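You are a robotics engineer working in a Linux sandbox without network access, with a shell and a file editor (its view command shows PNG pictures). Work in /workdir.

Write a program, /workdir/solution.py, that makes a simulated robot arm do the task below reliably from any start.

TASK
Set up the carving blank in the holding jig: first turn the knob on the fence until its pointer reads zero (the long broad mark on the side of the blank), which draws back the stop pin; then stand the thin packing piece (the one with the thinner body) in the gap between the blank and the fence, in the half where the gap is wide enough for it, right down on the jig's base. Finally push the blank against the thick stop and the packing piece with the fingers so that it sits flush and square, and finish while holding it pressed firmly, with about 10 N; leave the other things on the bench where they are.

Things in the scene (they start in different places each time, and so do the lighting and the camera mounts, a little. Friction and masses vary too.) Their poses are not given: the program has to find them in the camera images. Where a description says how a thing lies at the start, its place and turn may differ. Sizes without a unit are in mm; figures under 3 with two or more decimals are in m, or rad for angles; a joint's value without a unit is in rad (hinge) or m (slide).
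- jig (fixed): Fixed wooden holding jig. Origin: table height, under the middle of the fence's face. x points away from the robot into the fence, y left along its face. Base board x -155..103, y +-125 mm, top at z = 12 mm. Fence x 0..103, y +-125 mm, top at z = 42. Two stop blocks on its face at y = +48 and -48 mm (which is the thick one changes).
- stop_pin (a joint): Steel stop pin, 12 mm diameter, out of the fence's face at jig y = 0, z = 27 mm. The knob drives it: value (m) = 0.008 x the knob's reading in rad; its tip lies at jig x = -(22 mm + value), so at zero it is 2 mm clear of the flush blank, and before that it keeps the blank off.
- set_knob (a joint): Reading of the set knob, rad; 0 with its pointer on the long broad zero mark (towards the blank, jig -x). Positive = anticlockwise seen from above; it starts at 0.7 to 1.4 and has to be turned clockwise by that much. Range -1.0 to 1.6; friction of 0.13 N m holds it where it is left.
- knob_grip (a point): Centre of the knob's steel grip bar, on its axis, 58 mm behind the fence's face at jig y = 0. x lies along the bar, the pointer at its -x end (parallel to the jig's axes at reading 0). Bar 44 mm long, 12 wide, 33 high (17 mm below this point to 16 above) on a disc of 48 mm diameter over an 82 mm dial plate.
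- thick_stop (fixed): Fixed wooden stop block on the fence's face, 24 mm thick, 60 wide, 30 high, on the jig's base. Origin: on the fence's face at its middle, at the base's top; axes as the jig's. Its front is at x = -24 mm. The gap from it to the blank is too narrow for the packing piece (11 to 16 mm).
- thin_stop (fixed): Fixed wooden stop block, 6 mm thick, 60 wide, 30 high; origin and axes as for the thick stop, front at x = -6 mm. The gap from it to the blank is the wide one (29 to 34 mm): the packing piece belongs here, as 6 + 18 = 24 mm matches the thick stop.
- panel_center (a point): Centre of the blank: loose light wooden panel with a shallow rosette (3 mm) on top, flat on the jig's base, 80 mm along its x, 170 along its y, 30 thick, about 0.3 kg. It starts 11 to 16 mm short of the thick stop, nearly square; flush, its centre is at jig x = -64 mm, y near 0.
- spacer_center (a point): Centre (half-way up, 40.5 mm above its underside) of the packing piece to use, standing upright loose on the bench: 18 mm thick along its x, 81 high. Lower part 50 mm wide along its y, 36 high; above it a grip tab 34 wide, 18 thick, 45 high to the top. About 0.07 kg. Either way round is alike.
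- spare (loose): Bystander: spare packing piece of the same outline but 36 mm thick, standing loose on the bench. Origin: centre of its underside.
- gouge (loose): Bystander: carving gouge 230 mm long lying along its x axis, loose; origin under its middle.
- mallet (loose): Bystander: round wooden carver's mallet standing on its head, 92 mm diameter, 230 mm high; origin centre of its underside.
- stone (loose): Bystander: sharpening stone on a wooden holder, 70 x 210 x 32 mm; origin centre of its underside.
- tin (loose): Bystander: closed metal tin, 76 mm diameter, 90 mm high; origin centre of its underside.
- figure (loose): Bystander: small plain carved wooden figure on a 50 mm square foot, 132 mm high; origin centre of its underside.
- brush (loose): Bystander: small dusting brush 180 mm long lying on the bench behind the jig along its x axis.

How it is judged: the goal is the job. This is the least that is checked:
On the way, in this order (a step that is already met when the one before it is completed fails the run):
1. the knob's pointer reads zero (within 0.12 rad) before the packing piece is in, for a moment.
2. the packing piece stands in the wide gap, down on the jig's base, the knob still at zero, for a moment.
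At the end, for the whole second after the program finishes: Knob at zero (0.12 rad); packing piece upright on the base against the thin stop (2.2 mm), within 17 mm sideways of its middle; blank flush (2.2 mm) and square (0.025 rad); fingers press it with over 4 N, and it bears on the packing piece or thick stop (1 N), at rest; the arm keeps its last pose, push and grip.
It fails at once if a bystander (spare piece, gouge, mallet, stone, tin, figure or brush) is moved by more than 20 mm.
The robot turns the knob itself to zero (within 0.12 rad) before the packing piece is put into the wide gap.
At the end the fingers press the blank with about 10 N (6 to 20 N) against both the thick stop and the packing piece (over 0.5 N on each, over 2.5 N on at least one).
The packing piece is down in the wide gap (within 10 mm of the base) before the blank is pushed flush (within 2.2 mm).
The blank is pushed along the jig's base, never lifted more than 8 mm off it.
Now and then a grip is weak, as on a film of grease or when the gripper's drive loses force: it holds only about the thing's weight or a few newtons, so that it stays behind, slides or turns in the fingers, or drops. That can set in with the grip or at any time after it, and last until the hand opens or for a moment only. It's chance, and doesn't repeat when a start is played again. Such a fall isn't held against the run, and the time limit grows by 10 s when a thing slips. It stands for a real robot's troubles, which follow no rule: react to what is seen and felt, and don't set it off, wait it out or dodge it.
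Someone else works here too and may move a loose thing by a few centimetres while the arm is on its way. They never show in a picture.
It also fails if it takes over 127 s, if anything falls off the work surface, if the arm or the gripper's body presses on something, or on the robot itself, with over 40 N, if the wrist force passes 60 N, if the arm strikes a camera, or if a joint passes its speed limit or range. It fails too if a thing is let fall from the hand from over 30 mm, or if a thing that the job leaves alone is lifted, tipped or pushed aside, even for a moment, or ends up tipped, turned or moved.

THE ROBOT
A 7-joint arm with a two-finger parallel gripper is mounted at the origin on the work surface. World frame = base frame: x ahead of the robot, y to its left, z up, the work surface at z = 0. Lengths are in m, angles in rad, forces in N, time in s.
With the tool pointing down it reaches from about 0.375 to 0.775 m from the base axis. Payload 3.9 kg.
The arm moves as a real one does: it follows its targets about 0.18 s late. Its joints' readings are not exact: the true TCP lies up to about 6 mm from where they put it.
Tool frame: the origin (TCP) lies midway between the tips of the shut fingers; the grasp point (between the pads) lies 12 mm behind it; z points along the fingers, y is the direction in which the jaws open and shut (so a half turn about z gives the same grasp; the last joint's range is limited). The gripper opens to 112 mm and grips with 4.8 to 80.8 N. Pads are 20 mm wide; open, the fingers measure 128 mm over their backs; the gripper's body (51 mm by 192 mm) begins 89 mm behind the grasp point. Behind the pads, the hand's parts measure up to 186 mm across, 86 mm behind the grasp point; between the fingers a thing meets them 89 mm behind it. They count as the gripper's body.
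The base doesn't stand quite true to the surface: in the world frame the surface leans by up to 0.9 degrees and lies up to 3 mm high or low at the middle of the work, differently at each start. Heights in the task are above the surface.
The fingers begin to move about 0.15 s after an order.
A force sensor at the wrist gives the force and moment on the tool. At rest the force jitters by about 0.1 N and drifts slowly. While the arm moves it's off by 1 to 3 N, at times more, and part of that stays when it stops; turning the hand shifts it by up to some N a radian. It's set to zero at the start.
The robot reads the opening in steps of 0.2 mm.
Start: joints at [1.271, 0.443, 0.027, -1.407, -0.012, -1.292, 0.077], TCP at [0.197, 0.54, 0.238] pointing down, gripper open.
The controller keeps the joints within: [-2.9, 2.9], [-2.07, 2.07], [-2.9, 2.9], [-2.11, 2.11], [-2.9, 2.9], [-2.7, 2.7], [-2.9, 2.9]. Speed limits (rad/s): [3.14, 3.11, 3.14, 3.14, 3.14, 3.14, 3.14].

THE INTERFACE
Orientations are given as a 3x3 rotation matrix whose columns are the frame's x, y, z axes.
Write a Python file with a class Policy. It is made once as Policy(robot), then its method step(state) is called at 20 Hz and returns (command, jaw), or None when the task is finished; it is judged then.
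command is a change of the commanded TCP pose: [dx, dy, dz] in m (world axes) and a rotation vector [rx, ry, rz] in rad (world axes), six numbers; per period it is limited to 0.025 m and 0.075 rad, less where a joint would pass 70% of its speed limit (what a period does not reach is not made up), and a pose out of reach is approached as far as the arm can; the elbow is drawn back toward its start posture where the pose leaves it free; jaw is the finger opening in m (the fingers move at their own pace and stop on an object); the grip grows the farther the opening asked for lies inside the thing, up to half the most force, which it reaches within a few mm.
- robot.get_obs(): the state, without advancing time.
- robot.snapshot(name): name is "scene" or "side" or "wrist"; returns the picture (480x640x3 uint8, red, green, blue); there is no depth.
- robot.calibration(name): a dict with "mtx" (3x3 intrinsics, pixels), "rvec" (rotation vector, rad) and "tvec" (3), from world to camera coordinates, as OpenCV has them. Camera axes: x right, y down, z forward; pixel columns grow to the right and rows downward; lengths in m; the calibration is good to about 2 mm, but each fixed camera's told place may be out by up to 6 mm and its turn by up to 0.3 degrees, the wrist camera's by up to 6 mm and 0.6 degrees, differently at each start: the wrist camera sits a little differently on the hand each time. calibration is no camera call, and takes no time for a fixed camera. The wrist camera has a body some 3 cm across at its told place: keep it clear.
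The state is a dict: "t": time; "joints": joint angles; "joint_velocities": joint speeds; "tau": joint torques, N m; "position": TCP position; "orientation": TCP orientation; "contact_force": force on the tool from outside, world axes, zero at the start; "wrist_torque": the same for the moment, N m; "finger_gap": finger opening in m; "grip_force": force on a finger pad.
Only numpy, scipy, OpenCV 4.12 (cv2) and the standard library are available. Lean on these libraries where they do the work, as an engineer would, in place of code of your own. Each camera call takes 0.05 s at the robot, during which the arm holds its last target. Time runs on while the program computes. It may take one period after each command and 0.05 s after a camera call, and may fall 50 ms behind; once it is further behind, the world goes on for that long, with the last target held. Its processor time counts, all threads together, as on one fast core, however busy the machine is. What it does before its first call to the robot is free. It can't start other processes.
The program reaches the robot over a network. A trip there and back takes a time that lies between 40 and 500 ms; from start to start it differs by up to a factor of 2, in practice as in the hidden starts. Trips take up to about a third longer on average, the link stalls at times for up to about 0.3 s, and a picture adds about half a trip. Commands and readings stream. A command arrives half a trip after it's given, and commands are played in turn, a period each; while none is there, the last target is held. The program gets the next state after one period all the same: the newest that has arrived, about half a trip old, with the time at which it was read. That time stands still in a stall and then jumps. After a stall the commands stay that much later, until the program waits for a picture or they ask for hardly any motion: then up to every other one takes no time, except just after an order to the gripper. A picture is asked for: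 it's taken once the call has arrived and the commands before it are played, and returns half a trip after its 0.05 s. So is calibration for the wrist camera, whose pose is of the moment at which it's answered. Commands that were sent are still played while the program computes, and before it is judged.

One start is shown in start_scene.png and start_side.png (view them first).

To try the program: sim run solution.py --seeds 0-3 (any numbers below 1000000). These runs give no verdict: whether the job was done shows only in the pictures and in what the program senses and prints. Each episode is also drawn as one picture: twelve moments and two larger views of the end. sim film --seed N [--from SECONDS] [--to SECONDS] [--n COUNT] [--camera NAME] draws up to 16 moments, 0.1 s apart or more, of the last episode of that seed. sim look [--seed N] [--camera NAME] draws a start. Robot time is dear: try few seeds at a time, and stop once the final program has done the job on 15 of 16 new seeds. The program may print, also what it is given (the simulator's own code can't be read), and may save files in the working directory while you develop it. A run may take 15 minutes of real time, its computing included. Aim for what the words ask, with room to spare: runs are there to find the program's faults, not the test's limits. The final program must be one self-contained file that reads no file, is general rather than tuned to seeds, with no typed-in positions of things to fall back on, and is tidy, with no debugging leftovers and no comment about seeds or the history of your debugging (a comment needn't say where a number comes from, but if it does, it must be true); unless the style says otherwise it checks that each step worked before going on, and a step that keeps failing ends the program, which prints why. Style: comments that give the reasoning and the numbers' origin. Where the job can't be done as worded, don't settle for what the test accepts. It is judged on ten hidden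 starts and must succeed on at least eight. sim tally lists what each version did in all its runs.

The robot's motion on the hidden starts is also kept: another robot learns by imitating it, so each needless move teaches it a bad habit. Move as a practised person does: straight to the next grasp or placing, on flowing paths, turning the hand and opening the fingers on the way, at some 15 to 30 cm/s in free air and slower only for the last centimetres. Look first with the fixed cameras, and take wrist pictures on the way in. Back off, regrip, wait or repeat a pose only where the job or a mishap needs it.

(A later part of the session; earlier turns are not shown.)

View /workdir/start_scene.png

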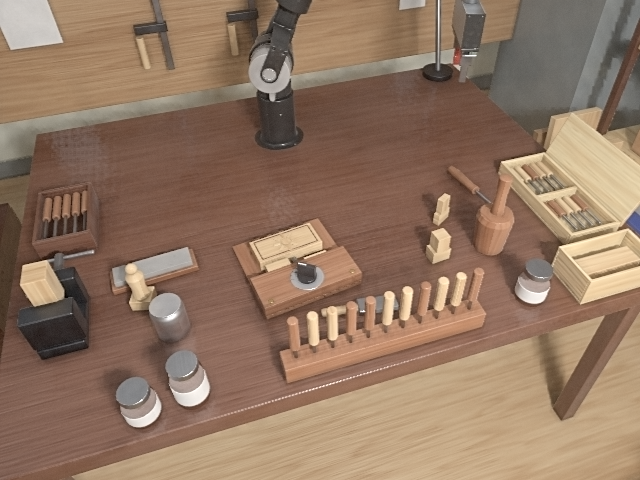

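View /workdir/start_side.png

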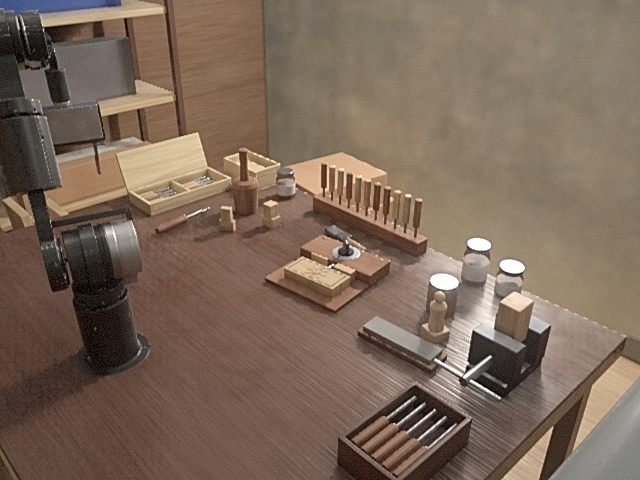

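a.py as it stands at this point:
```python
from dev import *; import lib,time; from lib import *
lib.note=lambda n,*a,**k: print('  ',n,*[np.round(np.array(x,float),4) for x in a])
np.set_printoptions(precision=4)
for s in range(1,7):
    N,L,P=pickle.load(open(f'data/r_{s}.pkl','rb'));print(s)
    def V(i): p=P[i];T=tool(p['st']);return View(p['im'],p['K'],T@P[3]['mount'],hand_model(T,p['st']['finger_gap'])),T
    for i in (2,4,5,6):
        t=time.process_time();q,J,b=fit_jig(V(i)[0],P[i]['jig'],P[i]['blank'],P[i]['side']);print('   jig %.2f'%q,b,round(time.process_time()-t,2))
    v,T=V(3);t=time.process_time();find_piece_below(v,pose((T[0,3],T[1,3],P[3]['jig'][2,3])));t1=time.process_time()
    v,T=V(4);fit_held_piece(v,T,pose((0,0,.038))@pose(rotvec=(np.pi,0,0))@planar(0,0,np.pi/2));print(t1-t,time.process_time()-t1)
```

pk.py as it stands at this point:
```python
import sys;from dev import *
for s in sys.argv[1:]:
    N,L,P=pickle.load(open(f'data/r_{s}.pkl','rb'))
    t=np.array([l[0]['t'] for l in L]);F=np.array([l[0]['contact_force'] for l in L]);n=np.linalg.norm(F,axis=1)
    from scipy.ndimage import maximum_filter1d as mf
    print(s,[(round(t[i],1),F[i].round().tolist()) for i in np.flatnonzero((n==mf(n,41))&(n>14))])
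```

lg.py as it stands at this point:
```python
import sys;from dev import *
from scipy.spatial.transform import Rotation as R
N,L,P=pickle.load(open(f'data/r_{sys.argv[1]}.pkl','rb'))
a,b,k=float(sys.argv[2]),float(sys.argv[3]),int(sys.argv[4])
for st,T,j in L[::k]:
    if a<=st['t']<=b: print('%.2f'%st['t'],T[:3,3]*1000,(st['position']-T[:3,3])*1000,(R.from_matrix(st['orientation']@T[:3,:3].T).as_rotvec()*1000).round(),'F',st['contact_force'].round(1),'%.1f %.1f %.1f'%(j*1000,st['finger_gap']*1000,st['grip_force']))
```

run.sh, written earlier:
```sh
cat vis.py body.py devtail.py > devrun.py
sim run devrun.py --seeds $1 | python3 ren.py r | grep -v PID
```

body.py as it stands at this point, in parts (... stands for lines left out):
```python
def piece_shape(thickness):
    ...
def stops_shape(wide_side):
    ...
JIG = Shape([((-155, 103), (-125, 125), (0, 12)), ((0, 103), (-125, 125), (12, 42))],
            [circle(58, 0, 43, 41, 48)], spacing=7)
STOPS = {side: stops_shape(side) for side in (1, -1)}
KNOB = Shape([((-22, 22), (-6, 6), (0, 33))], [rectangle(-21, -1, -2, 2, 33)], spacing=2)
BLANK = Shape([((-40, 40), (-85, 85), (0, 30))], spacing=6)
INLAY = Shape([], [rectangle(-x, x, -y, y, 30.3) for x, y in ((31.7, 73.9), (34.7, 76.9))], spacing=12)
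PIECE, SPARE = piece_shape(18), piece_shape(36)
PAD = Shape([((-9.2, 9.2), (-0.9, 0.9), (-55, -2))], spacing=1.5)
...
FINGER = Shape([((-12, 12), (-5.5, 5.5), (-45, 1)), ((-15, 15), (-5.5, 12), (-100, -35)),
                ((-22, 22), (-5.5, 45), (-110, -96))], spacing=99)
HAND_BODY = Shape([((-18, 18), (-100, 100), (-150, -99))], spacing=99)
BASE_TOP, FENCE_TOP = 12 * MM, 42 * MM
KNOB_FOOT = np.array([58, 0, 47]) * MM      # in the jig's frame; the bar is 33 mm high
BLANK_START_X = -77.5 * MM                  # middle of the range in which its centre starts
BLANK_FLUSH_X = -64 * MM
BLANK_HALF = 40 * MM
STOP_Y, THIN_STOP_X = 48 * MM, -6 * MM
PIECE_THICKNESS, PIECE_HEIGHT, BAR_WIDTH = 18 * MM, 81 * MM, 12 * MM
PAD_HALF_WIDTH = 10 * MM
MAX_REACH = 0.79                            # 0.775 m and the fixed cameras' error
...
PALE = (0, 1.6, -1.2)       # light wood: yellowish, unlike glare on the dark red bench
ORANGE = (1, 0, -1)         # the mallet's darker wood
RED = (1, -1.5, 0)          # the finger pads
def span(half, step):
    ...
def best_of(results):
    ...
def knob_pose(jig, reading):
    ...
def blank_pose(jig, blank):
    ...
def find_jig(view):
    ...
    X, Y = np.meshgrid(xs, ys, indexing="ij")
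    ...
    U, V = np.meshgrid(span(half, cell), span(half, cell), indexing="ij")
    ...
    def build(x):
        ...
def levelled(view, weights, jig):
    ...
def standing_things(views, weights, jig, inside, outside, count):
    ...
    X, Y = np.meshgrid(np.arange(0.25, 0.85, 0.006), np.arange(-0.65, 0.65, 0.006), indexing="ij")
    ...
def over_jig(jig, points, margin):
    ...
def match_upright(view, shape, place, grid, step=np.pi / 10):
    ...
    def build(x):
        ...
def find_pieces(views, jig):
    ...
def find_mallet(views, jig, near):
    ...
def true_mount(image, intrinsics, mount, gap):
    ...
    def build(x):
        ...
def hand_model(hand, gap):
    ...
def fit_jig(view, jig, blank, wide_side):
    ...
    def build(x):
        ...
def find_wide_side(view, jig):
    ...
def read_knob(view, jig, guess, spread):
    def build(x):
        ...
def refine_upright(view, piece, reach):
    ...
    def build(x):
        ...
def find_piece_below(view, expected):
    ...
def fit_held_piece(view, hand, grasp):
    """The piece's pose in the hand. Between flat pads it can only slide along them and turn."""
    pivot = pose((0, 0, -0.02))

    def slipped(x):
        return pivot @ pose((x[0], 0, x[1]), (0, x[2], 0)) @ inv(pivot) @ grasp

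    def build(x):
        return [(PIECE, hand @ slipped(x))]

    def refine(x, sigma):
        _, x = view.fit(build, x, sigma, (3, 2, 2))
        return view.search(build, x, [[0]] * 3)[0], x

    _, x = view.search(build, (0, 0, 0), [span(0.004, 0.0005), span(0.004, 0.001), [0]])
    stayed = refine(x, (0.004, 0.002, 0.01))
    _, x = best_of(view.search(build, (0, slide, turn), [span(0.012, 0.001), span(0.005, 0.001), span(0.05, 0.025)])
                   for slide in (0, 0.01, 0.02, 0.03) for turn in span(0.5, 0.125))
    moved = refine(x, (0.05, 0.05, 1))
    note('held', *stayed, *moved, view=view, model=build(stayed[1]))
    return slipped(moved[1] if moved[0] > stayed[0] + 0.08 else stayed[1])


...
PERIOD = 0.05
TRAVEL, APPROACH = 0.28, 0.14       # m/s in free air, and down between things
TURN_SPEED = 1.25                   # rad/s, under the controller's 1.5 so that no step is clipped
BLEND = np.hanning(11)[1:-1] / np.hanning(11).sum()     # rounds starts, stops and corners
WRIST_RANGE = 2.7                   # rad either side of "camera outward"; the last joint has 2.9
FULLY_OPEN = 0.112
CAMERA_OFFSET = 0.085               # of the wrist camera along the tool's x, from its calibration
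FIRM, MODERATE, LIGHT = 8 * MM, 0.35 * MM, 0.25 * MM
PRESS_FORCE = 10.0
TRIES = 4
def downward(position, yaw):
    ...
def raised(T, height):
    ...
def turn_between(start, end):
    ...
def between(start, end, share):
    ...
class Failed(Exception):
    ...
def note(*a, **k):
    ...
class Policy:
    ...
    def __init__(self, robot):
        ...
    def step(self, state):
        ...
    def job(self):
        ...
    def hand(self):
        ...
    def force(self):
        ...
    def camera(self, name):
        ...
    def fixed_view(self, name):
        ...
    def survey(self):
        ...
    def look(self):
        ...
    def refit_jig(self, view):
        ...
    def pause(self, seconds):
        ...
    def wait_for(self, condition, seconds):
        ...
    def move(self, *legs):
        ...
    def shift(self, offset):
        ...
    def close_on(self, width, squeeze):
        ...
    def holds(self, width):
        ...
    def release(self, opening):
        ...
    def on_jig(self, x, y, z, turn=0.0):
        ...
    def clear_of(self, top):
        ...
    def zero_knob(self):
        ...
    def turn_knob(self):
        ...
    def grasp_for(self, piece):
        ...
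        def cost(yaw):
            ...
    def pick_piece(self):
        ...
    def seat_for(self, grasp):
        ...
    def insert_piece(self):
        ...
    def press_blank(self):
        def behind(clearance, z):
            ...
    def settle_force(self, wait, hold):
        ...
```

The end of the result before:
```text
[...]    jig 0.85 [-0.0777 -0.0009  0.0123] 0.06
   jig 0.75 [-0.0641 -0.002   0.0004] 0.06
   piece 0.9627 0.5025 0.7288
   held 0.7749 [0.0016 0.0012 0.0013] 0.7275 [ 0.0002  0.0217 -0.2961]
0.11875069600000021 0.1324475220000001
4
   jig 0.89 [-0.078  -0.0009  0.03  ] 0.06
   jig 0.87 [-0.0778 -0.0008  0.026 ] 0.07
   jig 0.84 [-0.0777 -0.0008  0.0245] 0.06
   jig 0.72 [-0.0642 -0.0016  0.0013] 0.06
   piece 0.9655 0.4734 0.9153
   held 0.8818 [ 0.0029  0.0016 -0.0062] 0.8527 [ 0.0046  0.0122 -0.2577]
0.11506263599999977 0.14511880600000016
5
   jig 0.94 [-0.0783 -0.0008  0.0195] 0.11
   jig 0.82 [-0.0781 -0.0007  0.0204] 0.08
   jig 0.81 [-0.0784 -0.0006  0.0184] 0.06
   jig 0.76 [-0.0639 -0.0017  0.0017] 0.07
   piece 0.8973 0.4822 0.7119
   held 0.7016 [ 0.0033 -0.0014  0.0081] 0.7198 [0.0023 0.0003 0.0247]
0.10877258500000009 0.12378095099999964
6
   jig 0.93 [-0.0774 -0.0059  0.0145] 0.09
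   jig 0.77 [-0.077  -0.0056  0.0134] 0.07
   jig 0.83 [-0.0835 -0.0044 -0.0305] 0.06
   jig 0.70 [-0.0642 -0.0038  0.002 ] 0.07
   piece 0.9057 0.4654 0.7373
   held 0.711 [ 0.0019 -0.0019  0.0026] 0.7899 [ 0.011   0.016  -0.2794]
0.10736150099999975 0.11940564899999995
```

```bash
cd /workdir; python3 - <<'E'
s=open('body.py').read()
def rep(a,b):
    global s
    assert a in s,a
    s=s.replace(a,b)
rep("[span(0.012, 0.001), span(0.005, 0.001), span(0.05, 0.025)])","[span(0.006, 0.001), span(0.005, 0.001), span(0.05, 0.025)])")
rep("span(0.5, 0.125))","span(0.25, 0.125))")
rep("refine(x, (0.05, 0.05, 1))","refine(x, (0.005, 0.05, 0.2))")
rep("moved[0] > stayed[0] + 0.08","stayed[0] < min(0.62, moved[0] - 0.08)")
rep("    pivot = pose((0, 0, -0.02))\n","    view = View(view.image, view.intrinsics, view.camera_pose, [(HAND_BODY, hand)])\n    pivot = pose((0, 0, -0.02))\n")
open('body.py','w').write(s)
E
cat vis.py body.py > lib.py; OMP_NUM_THREADS=1 python3 a.py | grep held; bash run.sh 7-12; python3 pk.py 7 8 9 10 11 12
```

```text
   held 0.7229 [0.0009 0.0006 0.0024] 0.7667 [ 0.0042 -0.0014  0.2469]
   held 0.5079 [-0.0032 -0.0012  0.0072] 0.533 [ 0.0054  0.0226 -0.2716]
   held 0.6516 [0.0016 0.0011 0.0012] 0.6667 [0.0013 0.0019 0.0034]
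   held 0.7634 [ 0.0031  0.0011 -0.0063] 0.7806 [ 0.0064  0.0319 -0.1913]
   held 0.6421 [ 0.0035 -0.0018  0.0064] 0.647 [ 0.0024 -0.0043  0.0427]
   held 0.6484 [ 0.0021 -0.0026  0.0009] 0.6637 [ 0.0029 -0.0045 -0.0087]
seed 7: ran (31.34 s, 1.05 s of it while the program computed)
  peaks (forces smoothed over 0.04 s; joint_speed as a share of its limit): {'wrist_N': 37.33, 'joint_speed': 0.39}
  printed:
    0.0 survey 0.7011 [0.6057 0.0481 0.    ] -0.1104 1.05 [0.508  0.2731 0.    ] None
    5.8 mount 0.8854 [-0.0013  0.0028  0.0027]
    5.8 jig 0.9455 [ 0.0123 -0.003   0.0022] [-0.0788 -0.0028 -0.0026]
    5.8 knob 0.7436 1.0975 1.
    7.8 closed 0.0126 3.7123 [-6.9671  2.2945  6.576 ]
    9.7 turned 0.0119 15.9261 [-2.7275  6.4456  9.5859]
    12.8 piece 0.9403 0.4621 0.7738
    12.8 moved [-0.0037  0.0038  0.0006] 0.0396
    14.9 closed 0.0179 39.8521 [-2.4407 -0.3066 12.71  ]
    17.2 carried 0.0179 39.869
    17.2 held 0.883 [ 0.0045 -0.0004 -0.0063] 0.8692 [ 0.0028  0.0296 -0.2962]
    17.2 jig 0.9298 [ 0.0001  0.0059 -0.0008] [-0.0782 -0.003  -0.0001]
    17.2 knob 0.6795 0.0085
    19.7 seated [ 0.0002  0.0001 -0.0003] -0.0051 [-1.0549 -0.5184  5.4733] 13.24
    23.1 jig 0.8386 [-0.0026 -0.003   0.0014] [-0.078  -0.0029 -0.0002]
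    23.1 ingap 0.6891 [-0.021   0.0509  0.0116] 0.0112
    27.1 pressed [-8.0491  2.8067 -1.1729] 0.0019
    28.0 jig 0.703 [ 0.0011 -0.0013 -0.0001] [-0.0643 -0.0026 -0.0004]
    28.3 end [-8.282   3.0176 -1.1344]
    28.3 after [-8.5914  3.0098 -1.0643]
seed 8: ran (32.67 s, 1.13 s of it while the program computed)
  peaks (forces smoothed over 0.04 s; joint_speed as a share of its limit): {'wrist_N': 31.51, 'joint_speed': 0.5}; upsets: ['spacer was moved 16 mm at 4.6 s']
  printed:
    0.0 survey 0.6549 [0.577  0.0085 0.    ] 0.1126 0.99 [0.5033 0.2517 0.    ] [0.664 0.448 0.   ]
    6.3 mount 0.8333 [0.0002 0.0037 0.0023]
    6.3 jig 0.9102 [-0.0053  0.0052 -0.0001] [-0.079  -0.0038  0.013 ]
    6.3 knob 0.7797 0.9917 1.
    8.3 closed 0.0124 4.5385 [-8.5789  2.6756  7.933 ]
    10.2 turned 0.0119 13.5417 [-4.0633  8.1662  7.3682]
    13.6 piece 0.9439 0.4538 0.7458
    13.6 moved [-0.0025  0.0185 -0.0006] -0.2234
    15.9 closed 0.0179 40.3323 [-1.7829  0.0521 12.3804]
    18.5 carried 0.0179 40.3339
    18.5 held 0.8761 [ 0.0041 -0.0017 -0.0047] 0.8905 [ 0.0049 -0.0037 -0.0125]
    18.5 jig 0.92 [-0.0045  0.0016 -0.0009] [-0.0783 -0.0036  0.0148]
    18.5 knob 0.7692 -0.0036
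    20.8 seated [0.0003 0.0004 0.002 ] -0.004 [0.3549 0.4149 3.6394] 8.5043
    24.3 jig 0.84 [ 0.0012 -0.0017  0.0024] [-0.078  -0.0038  0.0152]
    24.3 ingap 0.7143 [-0.0237  0.0486  0.0113] -0.0069
    28.2 pressed [-8.3253 -0.4736 -0.8422] 0.0013
    29.3 jig 0.6947 [ 0.0009 -0.0012 -0.0001] [-0.0642 -0.0045  0.0011]
    29.6 end [-8.9585 -0.4784 -1.1646]
    29.6 after [-8.813  -0.3972 -1.3303]
seed 9: stopped at 11.54 s: the force at the wrist passed 60 N (11.54 s, 0.54 s of it while the program computed)
  peaks (forces smoothed over 0.04 s; joint_speed as a share of its limit): {'wrist_N': 60.18, 'joint_speed': 0.37}
  printed:
    0.0 survey 0.6505 [ 0.6185 -0.1389  0.    ] 0.1081 1.35 [0.4417 0.2813 0.    ] [0.67  0.376 0.   ]
    6.5 mount 0.9323 [-0.0014 -0.001   0.0017]
    6.5 jig 0.9043 [ 0.0098 -0.0013  0.0001] [-0.0788 -0.006   0.0228]
    6.5 knob 0.8718 1.2522 1.
    8.5 closed 0.0122 5.5248 [-10.6878   3.1736  11.063 ]
    10.6 turned 0.0119 14.122 [-4.3848  7.3962  7.7752]
seed 10: ran (33.6 s, 0.96 s of it while the program computed)
  peaks (forces smoothed over 0.04 s; joint_speed as a share of its limit): {'wrist_N': 38.31, 'joint_speed': 0.4}
  printed:
    0.0 survey 0.8064 [ 0.6403 -0.0765  0.    ] -0.1427 1.23 [0.4904 0.352  0.    ] [0.694 0.43  0.   ]
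    6.1 mount 0.8854 [ 0.0024  0.0054 -0.0023]
    6.1 jig 0.9015 [ 0.0026 -0.0034  0.0022] [-0.0784  0.0007  0.0161]
    6.1 knob 0.9407 1.3509 1.
    8.1 closed 0.0126 4.1605 [-8.3323  2.0104  8.6817]
    10.2 turned 0.0119 13.6118 [-2.626   5.709  12.8283]
    14.1 piece 0.9818 0.4809 0.9167
    14.1 moved [-0.002   0.003   0.0002] 0.0098
    16.1 closed 0.0179 39.7214 [-0.333  -0.3719  3.3988]
    19.3 carried 0.0179 40.1963
    19.3 held 0.8922 [ 0.0036 -0.0026 -0.0092] 0.902 [ 0.0043 -0.0041 -0.0207]
    19.3 jig 0.8815 [ 0.0011  0.0014 -0.0004] [-0.0781  0.0009  0.0179]
    19.3 knob 0.7372 0.0079
    21.9 seated [ 0.0004  0.0001 -0.0004] -0.0058 [-1.4485  0.4804  8.045 ] 11.7966
    25.2 jig 0.8455 [-0.003  -0.0004  0.0008] [-0.078   0.0009  0.0176]
    25.2 ingap 0.7311 [-0.0199  0.0484  0.0113] -0.0125
    29.4 pressed [-8.2862  2.6989 -0.6971] 0.0014
    30.3 jig 0.7596 [ 0.0007 -0.0009 -0.    ] [-0.0643  0.0004  0.0014]
    30.6 end [-8.5926  2.7344 -0.6716]
    30.6 after [-8.7048  2.6127 -0.8623]
seed 11: ran (33.37 s, 2.11 s of it while the program computed)
  peaks (forces smoothed over 0.04 s; joint_speed as a share of its limit): {'wrist_N': 39.83, 'joint_speed': 0.4}
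  printed:
    0.0 survey 0.7641 [ 0.5807 -0.0967  0.    ] -0.1931 1.29 [0.4502 0.3104 0.    ] [0.652 0.364 0.   ]
    6.7 mount 0.8698 [ 0.0035 -0.0004 -0.0004]
    6.7 jig 0.9014 [ 0.0091  0.0048 -0.0035] [-0.0782  0.0021 -0.0174]
    6.7 knob 0.8141 1.2565 1.
    8.7 closed 0.0126 9.1946 [-12.1927   4.9725  15.6155]
    10.7 turned 0.0119 15.3176 [-10.7006   8.9919  21.7013]
    14.3 piece 0.9789 0.4659 0.7458
    14.3 moved [-0.0103  0.0117 -0.0009] -0.0369
    16.4 closed 0.0179 40.229 [-0.88   -0.2838  8.4919]
    19.5 carried 0.0179 40.2918
    19.5 held 0.8355 [ 0.0042  0.0001 -0.0042] 0.744 [ 0.0008  0.0348 -0.3247]
    19.5 jig 0.8921 [-0.0029  0.0046  0.0003] [-0.0778  0.002  -0.0199]
    19.5 knob 0.6603 0.0028
    21.7 seated [0.0003 0.0003 0.0014] -0.0037 [-1.2982 -0.611   7.0089] 10.5782
    25.0 jig 0.8549 [-0.0013 -0.0033  0.0015] [-0.0777  0.0021 -0.0188]
    25.0 ingap 0.6303 [-0.0211  0.0493  0.0117] 0.0145
    29.3 pressed [-7.8925  2.7604 -0.8448] 0.0014
    30.1 jig 0.7768 [ 0.0007 -0.0004 -0.0001] [-0.0642  0.0028  0.0023]
    30.5 end [-8.0799  2.6378 -0.8965]
    30.5 after [-8.6828  2.8565 -0.8579]
seed 12: ran (35.18 s, 0.78 s of it while the program computed)
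  peaks (forces smoothed over 0.04 s; joint_speed as a share of its limit): {'wrist_N': 28.92, 'joint_speed': 0.37}
  printed:
    0.0 survey 0.633 [ 0.6652 -0.0096  0.    ] -0.128 1.05 [0.5294 0.3692 0.    ] [0.676 0.412 0.   ]
    5.7 mount 0.9219 [-0.0031  0.0023  0.004 ]
    5.7 jig 0.9218 [-0.0019  0.0051  0.0027] [-0.0777 -0.0046 -0.0023]
    5.7 knob 0.8559 1.0165 1.
    7.5 closed 0.0122 15.5012 [ 0.7639 -2.4344  3.9023]
    9.3 turned 0.0119 13.8072 [4.0713 1.0821 3.3   ]
    12.8 piece 0.828 0.4033 0.8452
    12.8 moved [-0.0104  0.0054 -0.0006] -0.0015
    14.8 closed 0.0179 40.2791 [0.2987 0.1199 3.3618]
    17.6 carried 0.0179 23.4696
    17.6 held 0.6702 [ 0.001  -0.0002 -0.0029] 0.6658 [ 0.0012 -0.0008 -0.0052]
    17.6 jig 0.8279 [-0.0001 -0.0023  0.001 ] [-0.0773 -0.0048 -0.0032]
    17.6 knob 0.7724 -0.0079
    19.5 seated [0.0004 0.0002 0.0036] -0.0012 [-0.443   0.4809  4.2859] 8.8772
    22.7 jig 0.8446 [-0.0023  0.0026 -0.0019] [-0.0775 -0.0044 -0.0051]
    22.7 ingap 0.8067 [-0.0201  0.0466  0.0111] -0.0096
    31.0 pressed [-12.7343   1.8016   7.3948] 0.0016
    31.8 jig 0.73 [ 0.0011 -0.0012  0.0021] [-0.064  -0.0042 -0.0021]
    32.3 end [-11.1116   1.6616   6.1497]
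    32.3 after [-11.1307   1.4946   5.8836]
seed 7 drawn, picture: /workdir/pics/film_33_7.png
seed 8 drawn, picture: /workdir/pics/film_33_8.png
seed 9 drawn, picture: /workdir/pics/film_33_9.png
seed 10 drawn, picture: /workdir/pics/film_33_10.png
seed 11 drawn, picture: /workdir/pics/film_33_11.png
seed 12 drawn, picture: /workdir/pics/film_33_12.png
6 run
7 [(np.float64(8.3), [-13.0, 3.0, 30.0]), (np.float64(9.9), [-8.0, 3.0, 34.0]), (np.float64(15.0), [-11.0, -2.0, 37.0]), (np.float64(19.9), [-4.0, -0.0, 18.0])]
8 [(np.float64(8.7), [-14.0, 5.0, 29.0]), (np.float64(10.5), [-10.0, 6.0, 29.0]), (np.float64(15.9), [-2.0, 2.0, 15.0]), (np.float64(20.9), [-3.0, 4.0, 19.0])]
9 [(np.float64(8.9), [-14.0, 5.0, 30.0]), (np.float64(10.8), [-11.0, 5.0, 28.0])]
10 [(np.float64(8.7), [-12.0, 4.0, 25.0]), (np.float64(10.4), [-7.0, 5.0, 29.0]), (np.float64(16.4), [-9.0, -3.0, 39.0]), (np.float64(22.4), [-4.0, 1.0, 20.0])]
11 [(np.float64(9.0), [-16.0, 8.0, 36.0]), (np.float64(10.8), [-12.0, 10.0, 38.0]), (np.float64(16.6), [-8.0, -1.0, 35.0]), (np.float64(21.9), [-3.0, 2.0, 17.0])]
12 [(np.float64(7.8), [-9.0, 1.0, 28.0]), (np.float64(9.6), [2.0, -1.0, 25.0]), (np.float64(19.9), [-4.0, 2.0, 18.0]), (np.float64(26.3), [-13.0, 3.0, 15.0]), (np.float64(28.2), [-15.0, 2.0, 9.0]), (np.float64(29.7), [-14.0, 2.0, 9.0]), (np.float64(33.0), [-14.0, 2.0, 11.0])]
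```

```bash
cd /workdir; python3 lg.py 9 8.2 12 1 | cut -c1-150; sim film --seed 9 --from 10.6 --to 11.54 --n 9 --camera wrist; python3 lg.py 7 9.5 11.2 1
```

```text
8.25 [ 685.95 -133.74   55.05] [0.51 0.35 1.4 ] [ 1. -1.  0.] F [-0.1 -0.2  0.1] 11.7 33.0 0.0
8.31 [ 685.95 -133.74   55.05] [0.46 0.28 1.06] [ 1. -1. -0.] F [-0.2  0.   0.3] 11.7 28.0 0.0
8.36 [ 685.95 -133.74   55.05] [0.35 0.24 0.77] [ 1. -0. -0.] F [-0.3 -0.  -0.1] 11.7 22.3 0.0
8.41 [ 685.95 -133.74   55.05] [0.28 0.28 0.52] [ 1. -0. -0.] F [-0.3 -0.1 -0.2] 11.7 16.6 0.0
8.46 [ 685.95 -133.74   55.05] [-1.08  0.46  0.13] [ 2.  3. -1.] F [-9.9  2.8 10. ] 11.7 13.4 5.1
8.52 [ 685.95 -133.74   55.05] [-1.65  0.54 -0.3 ] [2. 5. 0.] F [-10.8   3.1  10.9] 11.7 12.2 5.5
8.57 [ 685.95 -133.74   55.05] [-1.73  0.57 -0.43] [2. 5. 6.] F [-11.5   3.6  14.6] 11.7 11.9 11.7
8.62 [ 685.95 -133.74   55.05] [-1.73  0.56 -0.44] [ 2.  5. 19.] F [-11.8   4.1  17. ] 11.7 11.9 14.2
8.64 [ 685.95 -133.74   55.05] [-1.74  0.53 -0.46] [ 2.  5. 44.] F [-12.    4.1  18.4] 11.7 11.9 14.3
8.69 [ 685.95 -133.74   55.05] [-1.74  0.56 -0.47] [ 2.  6. 82.] F [-12.5   4.3  20.4] 11.7 11.9 14.3
8.74 [ 685.95 -133.74   55.05] [-1.73  0.57 -0.48] [  2.   6. 131.] F [-13.    4.7  22.5] 11.7 11.9 14.3
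8.79 [ 685.95 -133.74   55.05] [-1.74  0.55 -0.5 ] [  3.   6. 188.] F [-13.4   4.7  24.8] 11.7 11.9 14.3
8.84 [ 685.95 -133.74   55.05] [-1.74  0.53 -0.52] [  3.   6. 249.] F [-13.6   5.   26.7] 11.7 11.9 14.4
8.86 [ 685.95 -133.74   55.05] [-1.72  0.53 -0.52] [  3.   6. 312.] F [-13.6   5.1  27.3] 11.7 11.9 14.4
8.91 [ 685.95 -133.74   55.05] [-1.74  0.53 -0.54] [  3.   6. 374.] F [-14.    5.3  29.5] 11.7 11.9 14.4
9.01 [ 685.95 -133.74   55.05] [-1.73  0.49 -0.74] [  3.   6. 437.] F [-13.7   4.9  26.9] 11.7 11.9 13.7
9.06 [ 685.95 -133.74   55.05] [-1.76  0.51 -0.9 ] [  4.   7. 499.] F [-12.7   4.9  28.2] 11.7 11.9 13.9
9.10 [ 685.95 -133.74   55.05] [-1.77  0.5  -0.99] [  4.   7. 562.] F [-13.1   4.7  26.3] 11.7 11.9 13.9
9.15 [ 685.95 -133.74   55.05] [-1.77  0.47 -1.08] [  4.   7. 624.] F [-12.3   4.7  26.8] 11.7 11.9 13.7
9.22 [ 685.95 -133.74   55.05] [-1.79  0.48 -1.18] [  4.   7. 683.] F [-11.9   4.4  27.2] 11.7 11.9 13.5
9.28 [ 685.95 -133.74   55.05] [-1.77  0.48 -1.2 ] [  5.   6. 738.] F [-11.8   4.1  26.5] 11.7 11.9 13.7
9.30 [ 685.95 -133.74   55.05] [-1.76  0.47 -1.19] [  5.   6. 794.] F [-11.8   4.   26.2] 11.7 11.9 13.7
9.32 [ 685.95 -133.74   55.05] [-1.79  0.49 -1.19] [  5.   6. 848.] F [-11.9   4.2  25.8] 11.7 11.9 13.7
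9.38 [ 685.95 -133.74   55.05] [-1.79  0.45 -1.17] [  5.   6. 889.] F [-9.8  7.3 24.6] 11.7 11.9 14.0
9.43 [ 685.95 -133.74   55.05] [-1.84  0.47 -1.11] [  6.   4. 911.] F [-3.2  5.4 16.1] 11.7 11.9 14.2
9.48 [ 685.95 -133.74   55.05] [-1.86  0.47 -1.  ] [  6.   2. 928.] F [0.1 4.4 4.1] 11.7 11.9 14.2
9.56 [ 685.95 -133.74   55.05] [-1.85  0.44 -1.  ] [  6.   0. 908.] F [1.2 4.4 1.7] 11.7 11.9 14.1
9.61 [ 685.95 -133.74   55.05] [-1.83  0.45 -1.04] [  6.  -0. 901.] F [-1.6  5.7  4.3] 11.7 11.9 13.9
9.65 [ 685.95 -133.74   55.05] [-1.8   0.45 -1.05] [  6.  -0. 890.] F [-2.9  6.2  5.8] 11.7 11.9 13.8
9.68 [ 685.95 -133.74   55.05] [-1.78  0.44 -1.06] [  6.  -1. 885.] F [-3.7  6.5  6.5] 11.7 11.9 13.8
9.72 [ 685.95 -133.74   55.05] [-1.75  0.46 -1.06] [  6.  -1. 839.] F [-4.8  6.7  7.5] 11.7 11.9 13.8
9.82 [ 685.95 -133.74   55.05] [-1.74  0.45 -1.07] [  5.  -1. 732.] F [-4.3  6.1  7.2] 11.7 11.9 14.0
9.87 [ 685.95 -133.74   55.05] [-1.78  0.42 -1.09] [  5.  -0. 671.] F [-4.1  6.   7.8] 11.7 11.9 14.0
9.92 [ 685.95 -133.74   55.05] [-1.76  0.45 -1.09] [  5.  -0. 609.] F [-4.1  6.3  7.4] 11.7 11.9 14.1
9.97 [ 685.95 -133.74   55.05] [-1.74  0.45 -1.09] [  5.  -0. 546.] F [-4.4  6.9  6.8] 11.7 11.9 14.1
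10.03 [ 685.95 -133.74   55.05] [-1.72  0.45 -1.09] [  5.  -0. 473.] F [-4.2  6.7  6.6] 11.7 11.9 14.2
10.07 [ 685.95 -133.74   55.05] [-1.72  0.43 -1.09] [  5.   0. 411.] F [-4.8  6.7  7.3] 11.7 11.9 14.2
10.12 [ 685.95 -133.74   55.05] [-1.74  0.46 -1.12] [  5.   0. 348.] F [-4.7  6.8  7.4] 11.7 11.9 14.3
10.18 [ 685.95 -133.74   55.05] [-1.72  0.46 -1.14] [  5.   0. 287.] F [-4.5  7.   7.3] 11.7 11.9 14.3
10.22 [ 685.95 -133.74   55.05] [-1.72  0.41 -1.11] [  5.   1. 228.] F [-4.5  7.2  7.2] 11.7 11.9 14.3
10.26 [ 685.95 -133.74   55.05] [-1.7   0.45 -1.11] [  5.   1. 191.] F [-4.2  7.1  7.5] 11.7 11.9 14.3
10.31 [ 685.95 -133.74   55.05] [-1.72  0.42 -1.14] [  5.   1. 141.] F [-4.   6.8  7.6] 11.7 11.9 14.2
10.36 [ 685.95 -133.74   55.05] [-1.7   0.45 -1.12] [ 4.  1. 99.] F [-4.2  7.2  7.5] 11.7 11.9 14.2
10.41 [ 685.95 -133.74   55.05] [-1.71  0.42 -1.14] [ 4.  1. 67.] F [-4.2  7.1  7.8] 11.7 11.9 14.1
10.46 [ 685.95 -133.74   55.05] [-1.69  0.45 -1.12] [ 4.  1. 43.] F [-4.5  7.   7.7] 11.7 11.9 14.2
10.51 [ 685.95 -133.74   55.05] [-1.72  0.39 -1.14] [ 4.  1. 26.] F [-4.8  7.1  7.7] 11.7 11.9 14.1
10.56 [ 685.95 -133.74   55.05] [-1.73  0.4  -1.15] [ 4.  1. 15.] F [-4.5  7.3  7.6] 60.0 11.9 14.1
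10.60 [ 685.95 -133.74   55.05] [-1.71  0.46 -1.17] [4. 1. 8.] F [-5.5  5.   9.2] 60.0 11.9 14.3
10.65 [ 685.95 -133.74   55.05] [-1.67  0.48 -1.2 ] [2. 2. 5.] F [-7.9  4.1 14.1] 60.0 11.9 13.7
10.70 [ 685.95 -133.74   55.05] [-1.66  0.45 -1.28] [1. 3. 4.] F [-8.9  4.2 21.7] 60.0 11.9 13.5
10.75 [ 685.95 -133.74   55.05] [-1.62  0.46 -1.52] [0. 4. 3.] F [-8.8  4.3 24.4] 60.0 11.9 13.6
10.82 [ 685.95 -133.74   55.05] [-1.47  0.49 -1.88] [-0.  5.  2.] F [-10.7   4.7  27.6] 60.0 11.9 16.4
10.88 [ 685.95 -133.74   55.05] [-1.44  0.47 -1.8 ] [-0.  5.  1.] F [-12.   4.  22.] 60.0 11.9 15.9
10.92 [ 685.95 -133.74   55.05] [-1.44  0.48 -1.83] [-0.  6.  1.] F [-12.2   4.5  24.9] 60.0 11.9 16.1
10.97 [ 685.95 -133.74   55.18] [-1.45  0.49 -1.96] [-0.  6.  1.] F [-10.9   4.   23.3] 60.0 11.9 16.0
picture: /workdir/pics/part_3_9.png
9.52 [675.03  38.68  57.84] [-0.32  0.77 -0.38] [ 4. -2. 57.] F [-3.   6.3  9.9] 11.7 11.9 15.9
9.57 [675.03  38.68  57.84] [-0.3   0.78 -0.38] [ 4. -2. 37.] F [-2.8  6.7  9.7] 11.7 11.9 15.9
9.62 [675.03  38.68  57.84] [-0.3   0.78 -0.37] [ 4. -2. 23.] F [-2.9  6.7  9.9] 11.7 11.9 15.9
9.67 [675.03  38.68  57.84] [-0.3   0.77 -0.38] [ 4. -2. 13.] F [-2.9  6.3  9.9] 60.0 11.9 15.9
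9.68 [675.03  38.68  57.84] [-0.32  0.77 -0.38] [ 4. -2. 11.] F [-2.8  5.8 10. ] 60.0 11.9 15.9
9.70 [675.03  38.68  57.84] [-0.31  0.78 -0.41] [ 4. -2.  8.] F [-2.6  4.  10.2] 60.0 11.9 16.0
9.75 [675.03  38.68  57.84] [-0.3   0.82 -0.48] [ 2. -1.  5.] F [-5.   2.8 14. ] 60.0 11.9 17.0
9.83 [675.03  38.68  57.84] [-0.22  0.77 -0.58] [-0. -0.  4.] F [-7.1  2.8 27. ] 60.0 12.2 18.2
9.88 [675.03  38.68  57.84] [-0.23  0.72 -0.69] [-1.  0.  3.] F [-8.1  3.4 34.3] 60.0 12.2 18.5
9.97 [675.03  38.68  57.84] [-0.18  0.76 -0.61] [-1.  1.  3.] F [-10.5   2.1  28. ] 60.0 12.2 18.4
10.03 [675.03  38.68  57.84] [-0.18  0.76 -0.63] [-1.  2.  2.] F [-11.2   2.1  29.5] 60.0 12.2 18.4
10.08 [675.03  38.68  57.97] [-0.19  0.75 -0.76] [-1.  2.  2.] F [-10.    2.2  28.4] 60.0 12.2 18.4
10.13 [675.03  38.68  58.59] [-0.21  0.71 -1.35] [-1.  2.  2.] F [-8.8  2.2 27.3] 60.0 12.2 18.4
10.18 [675.03  38.68  60.12] [-0.22  0.78 -2.89] [-1.  3.  2.] F [-8.   2.1 26.7] 60.0 12.2 18.4
10.22 [675.03  38.68  62.92] [-0.24  0.73 -5.67] [-1.  3.  2.] F [-7.4  2.2 26.3] 60.0 12.2 18.4
10.27 [675.03  38.68  67.12] [-0.24  0.75 -9.86] [-1.  3.  2.] F [-6.2  2.  25.8] 60.0 12.2 18.4
10.30 [675.03  38.68  72.59] [ -0.16   0.68 -15.56] [-1.  3.  2.] F [ 0.6 -0.4  2.2] 60.0 12.6 0.0
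10.35 [675.03  38.68  78.97] [ -0.29  -0.88 -22.68] [-4.  3.  2.] F [-2.7 -5.5 18.7] 60.0 16.4 9.9
10.40 [674.89  38.89  85.73] [ -0.31  -3.69 -29.35] [-7.  3.  2.] F [ -8.1 -11.   21.2] 60.0 21.6 10.5
10.47 [674.24  39.86  92.22] [ -0.09  -8.96 -35.67] [-13.   4.   3.] F [ -9.1 -17.2  20.6] 60.0 30.5 10.5
10.53 [672.59  42.32  97.94] [  1.59 -13.64 -41.25] [-15.   4.  11.] F [ -4.5 -16.5  18.7] 60.0 37.7 9.2
10.58 [669.57  46.84 102.59] [  4.84 -18.31 -45.82] [-15.   4.  27.] F [ -2.7 -15.2  17.6] 60.0 43.9 8.8
10.61 [665.    53.67 106.03] [  9.49 -25.04 -49.24] [-14.   4.  53.] F [ -2.7 -15.3  18.1] 60.0 47.1 9.0
10.66 [659.02  62.61 108.37] [ 15.76 -33.69 -51.53] [-14.   4.  88.] F [ -2.4 -14.5  17.5] 60.0 53.3 8.6
10.71 [652.    73.11 109.91] [ 22.95 -43.36 -53.13] [-12.   4. 129.] F [ -1.8 -11.8  14. ] 60.0 57.5 6.8
10.76 [644.41  84.45 111.  ] [ 30.54 -52.81 -54.48] [ -9.   4. 172.] F [ 0.  -4.4  3.2] 60.0 59.0 0.8
10.82 [636.66  96.05 111.96] [ 37.87 -60.36 -56.08] [ -4.   4. 219.] F [-0.9 -0.2 -0.7] 60.0 59.8 0.0
10.87 [628.89 107.66 112.91] [ 45.97 -69.07 -56.04] [ -0.   3. 265.] F [ 0.6  0.2 -0.7] 60.0 60.0 0.0
10.92 [621.13 119.27 113.87] [ 52.7  -79.68 -54.22] [  1.   5. 311.] F [ 0.3  0.  -1. ] 60.0 60.0 0.0
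10.97 [613.36 130.88 114.82] [ 58.86 -91.39 -50.8 ] [  1.   7. 356.] F [-0.3 -0.2 -1.8] 60.0 60.0 0.0
11.01 [605.6  142.49 115.77] [  66.17 -103.22  -46.76] [  1.   8. 400.] F [ 0.  -0.4 -1. ] 60.0 60.0 0.0
11.02 [597.83 154.1  116.73] [  73.95 -114.88  -46.6 ] [  1.   8. 444.] F [ 0.  -0.1 -0.9] 60.0 60.0 0.0
11.07 [590.07 165.71 117.68] [  82.35 -126.4   -40.25] [  0.   5. 487.] F [ 0.1 -0.4 -0.5] 60.0 60.0 0.0
11.18 [582.3  177.32 118.63] [  89.83 -136.88  -26.08] [ -0.  -0. 511.] F [-0.8 -2.  -0.1] 60.0 60.0 0.0
```

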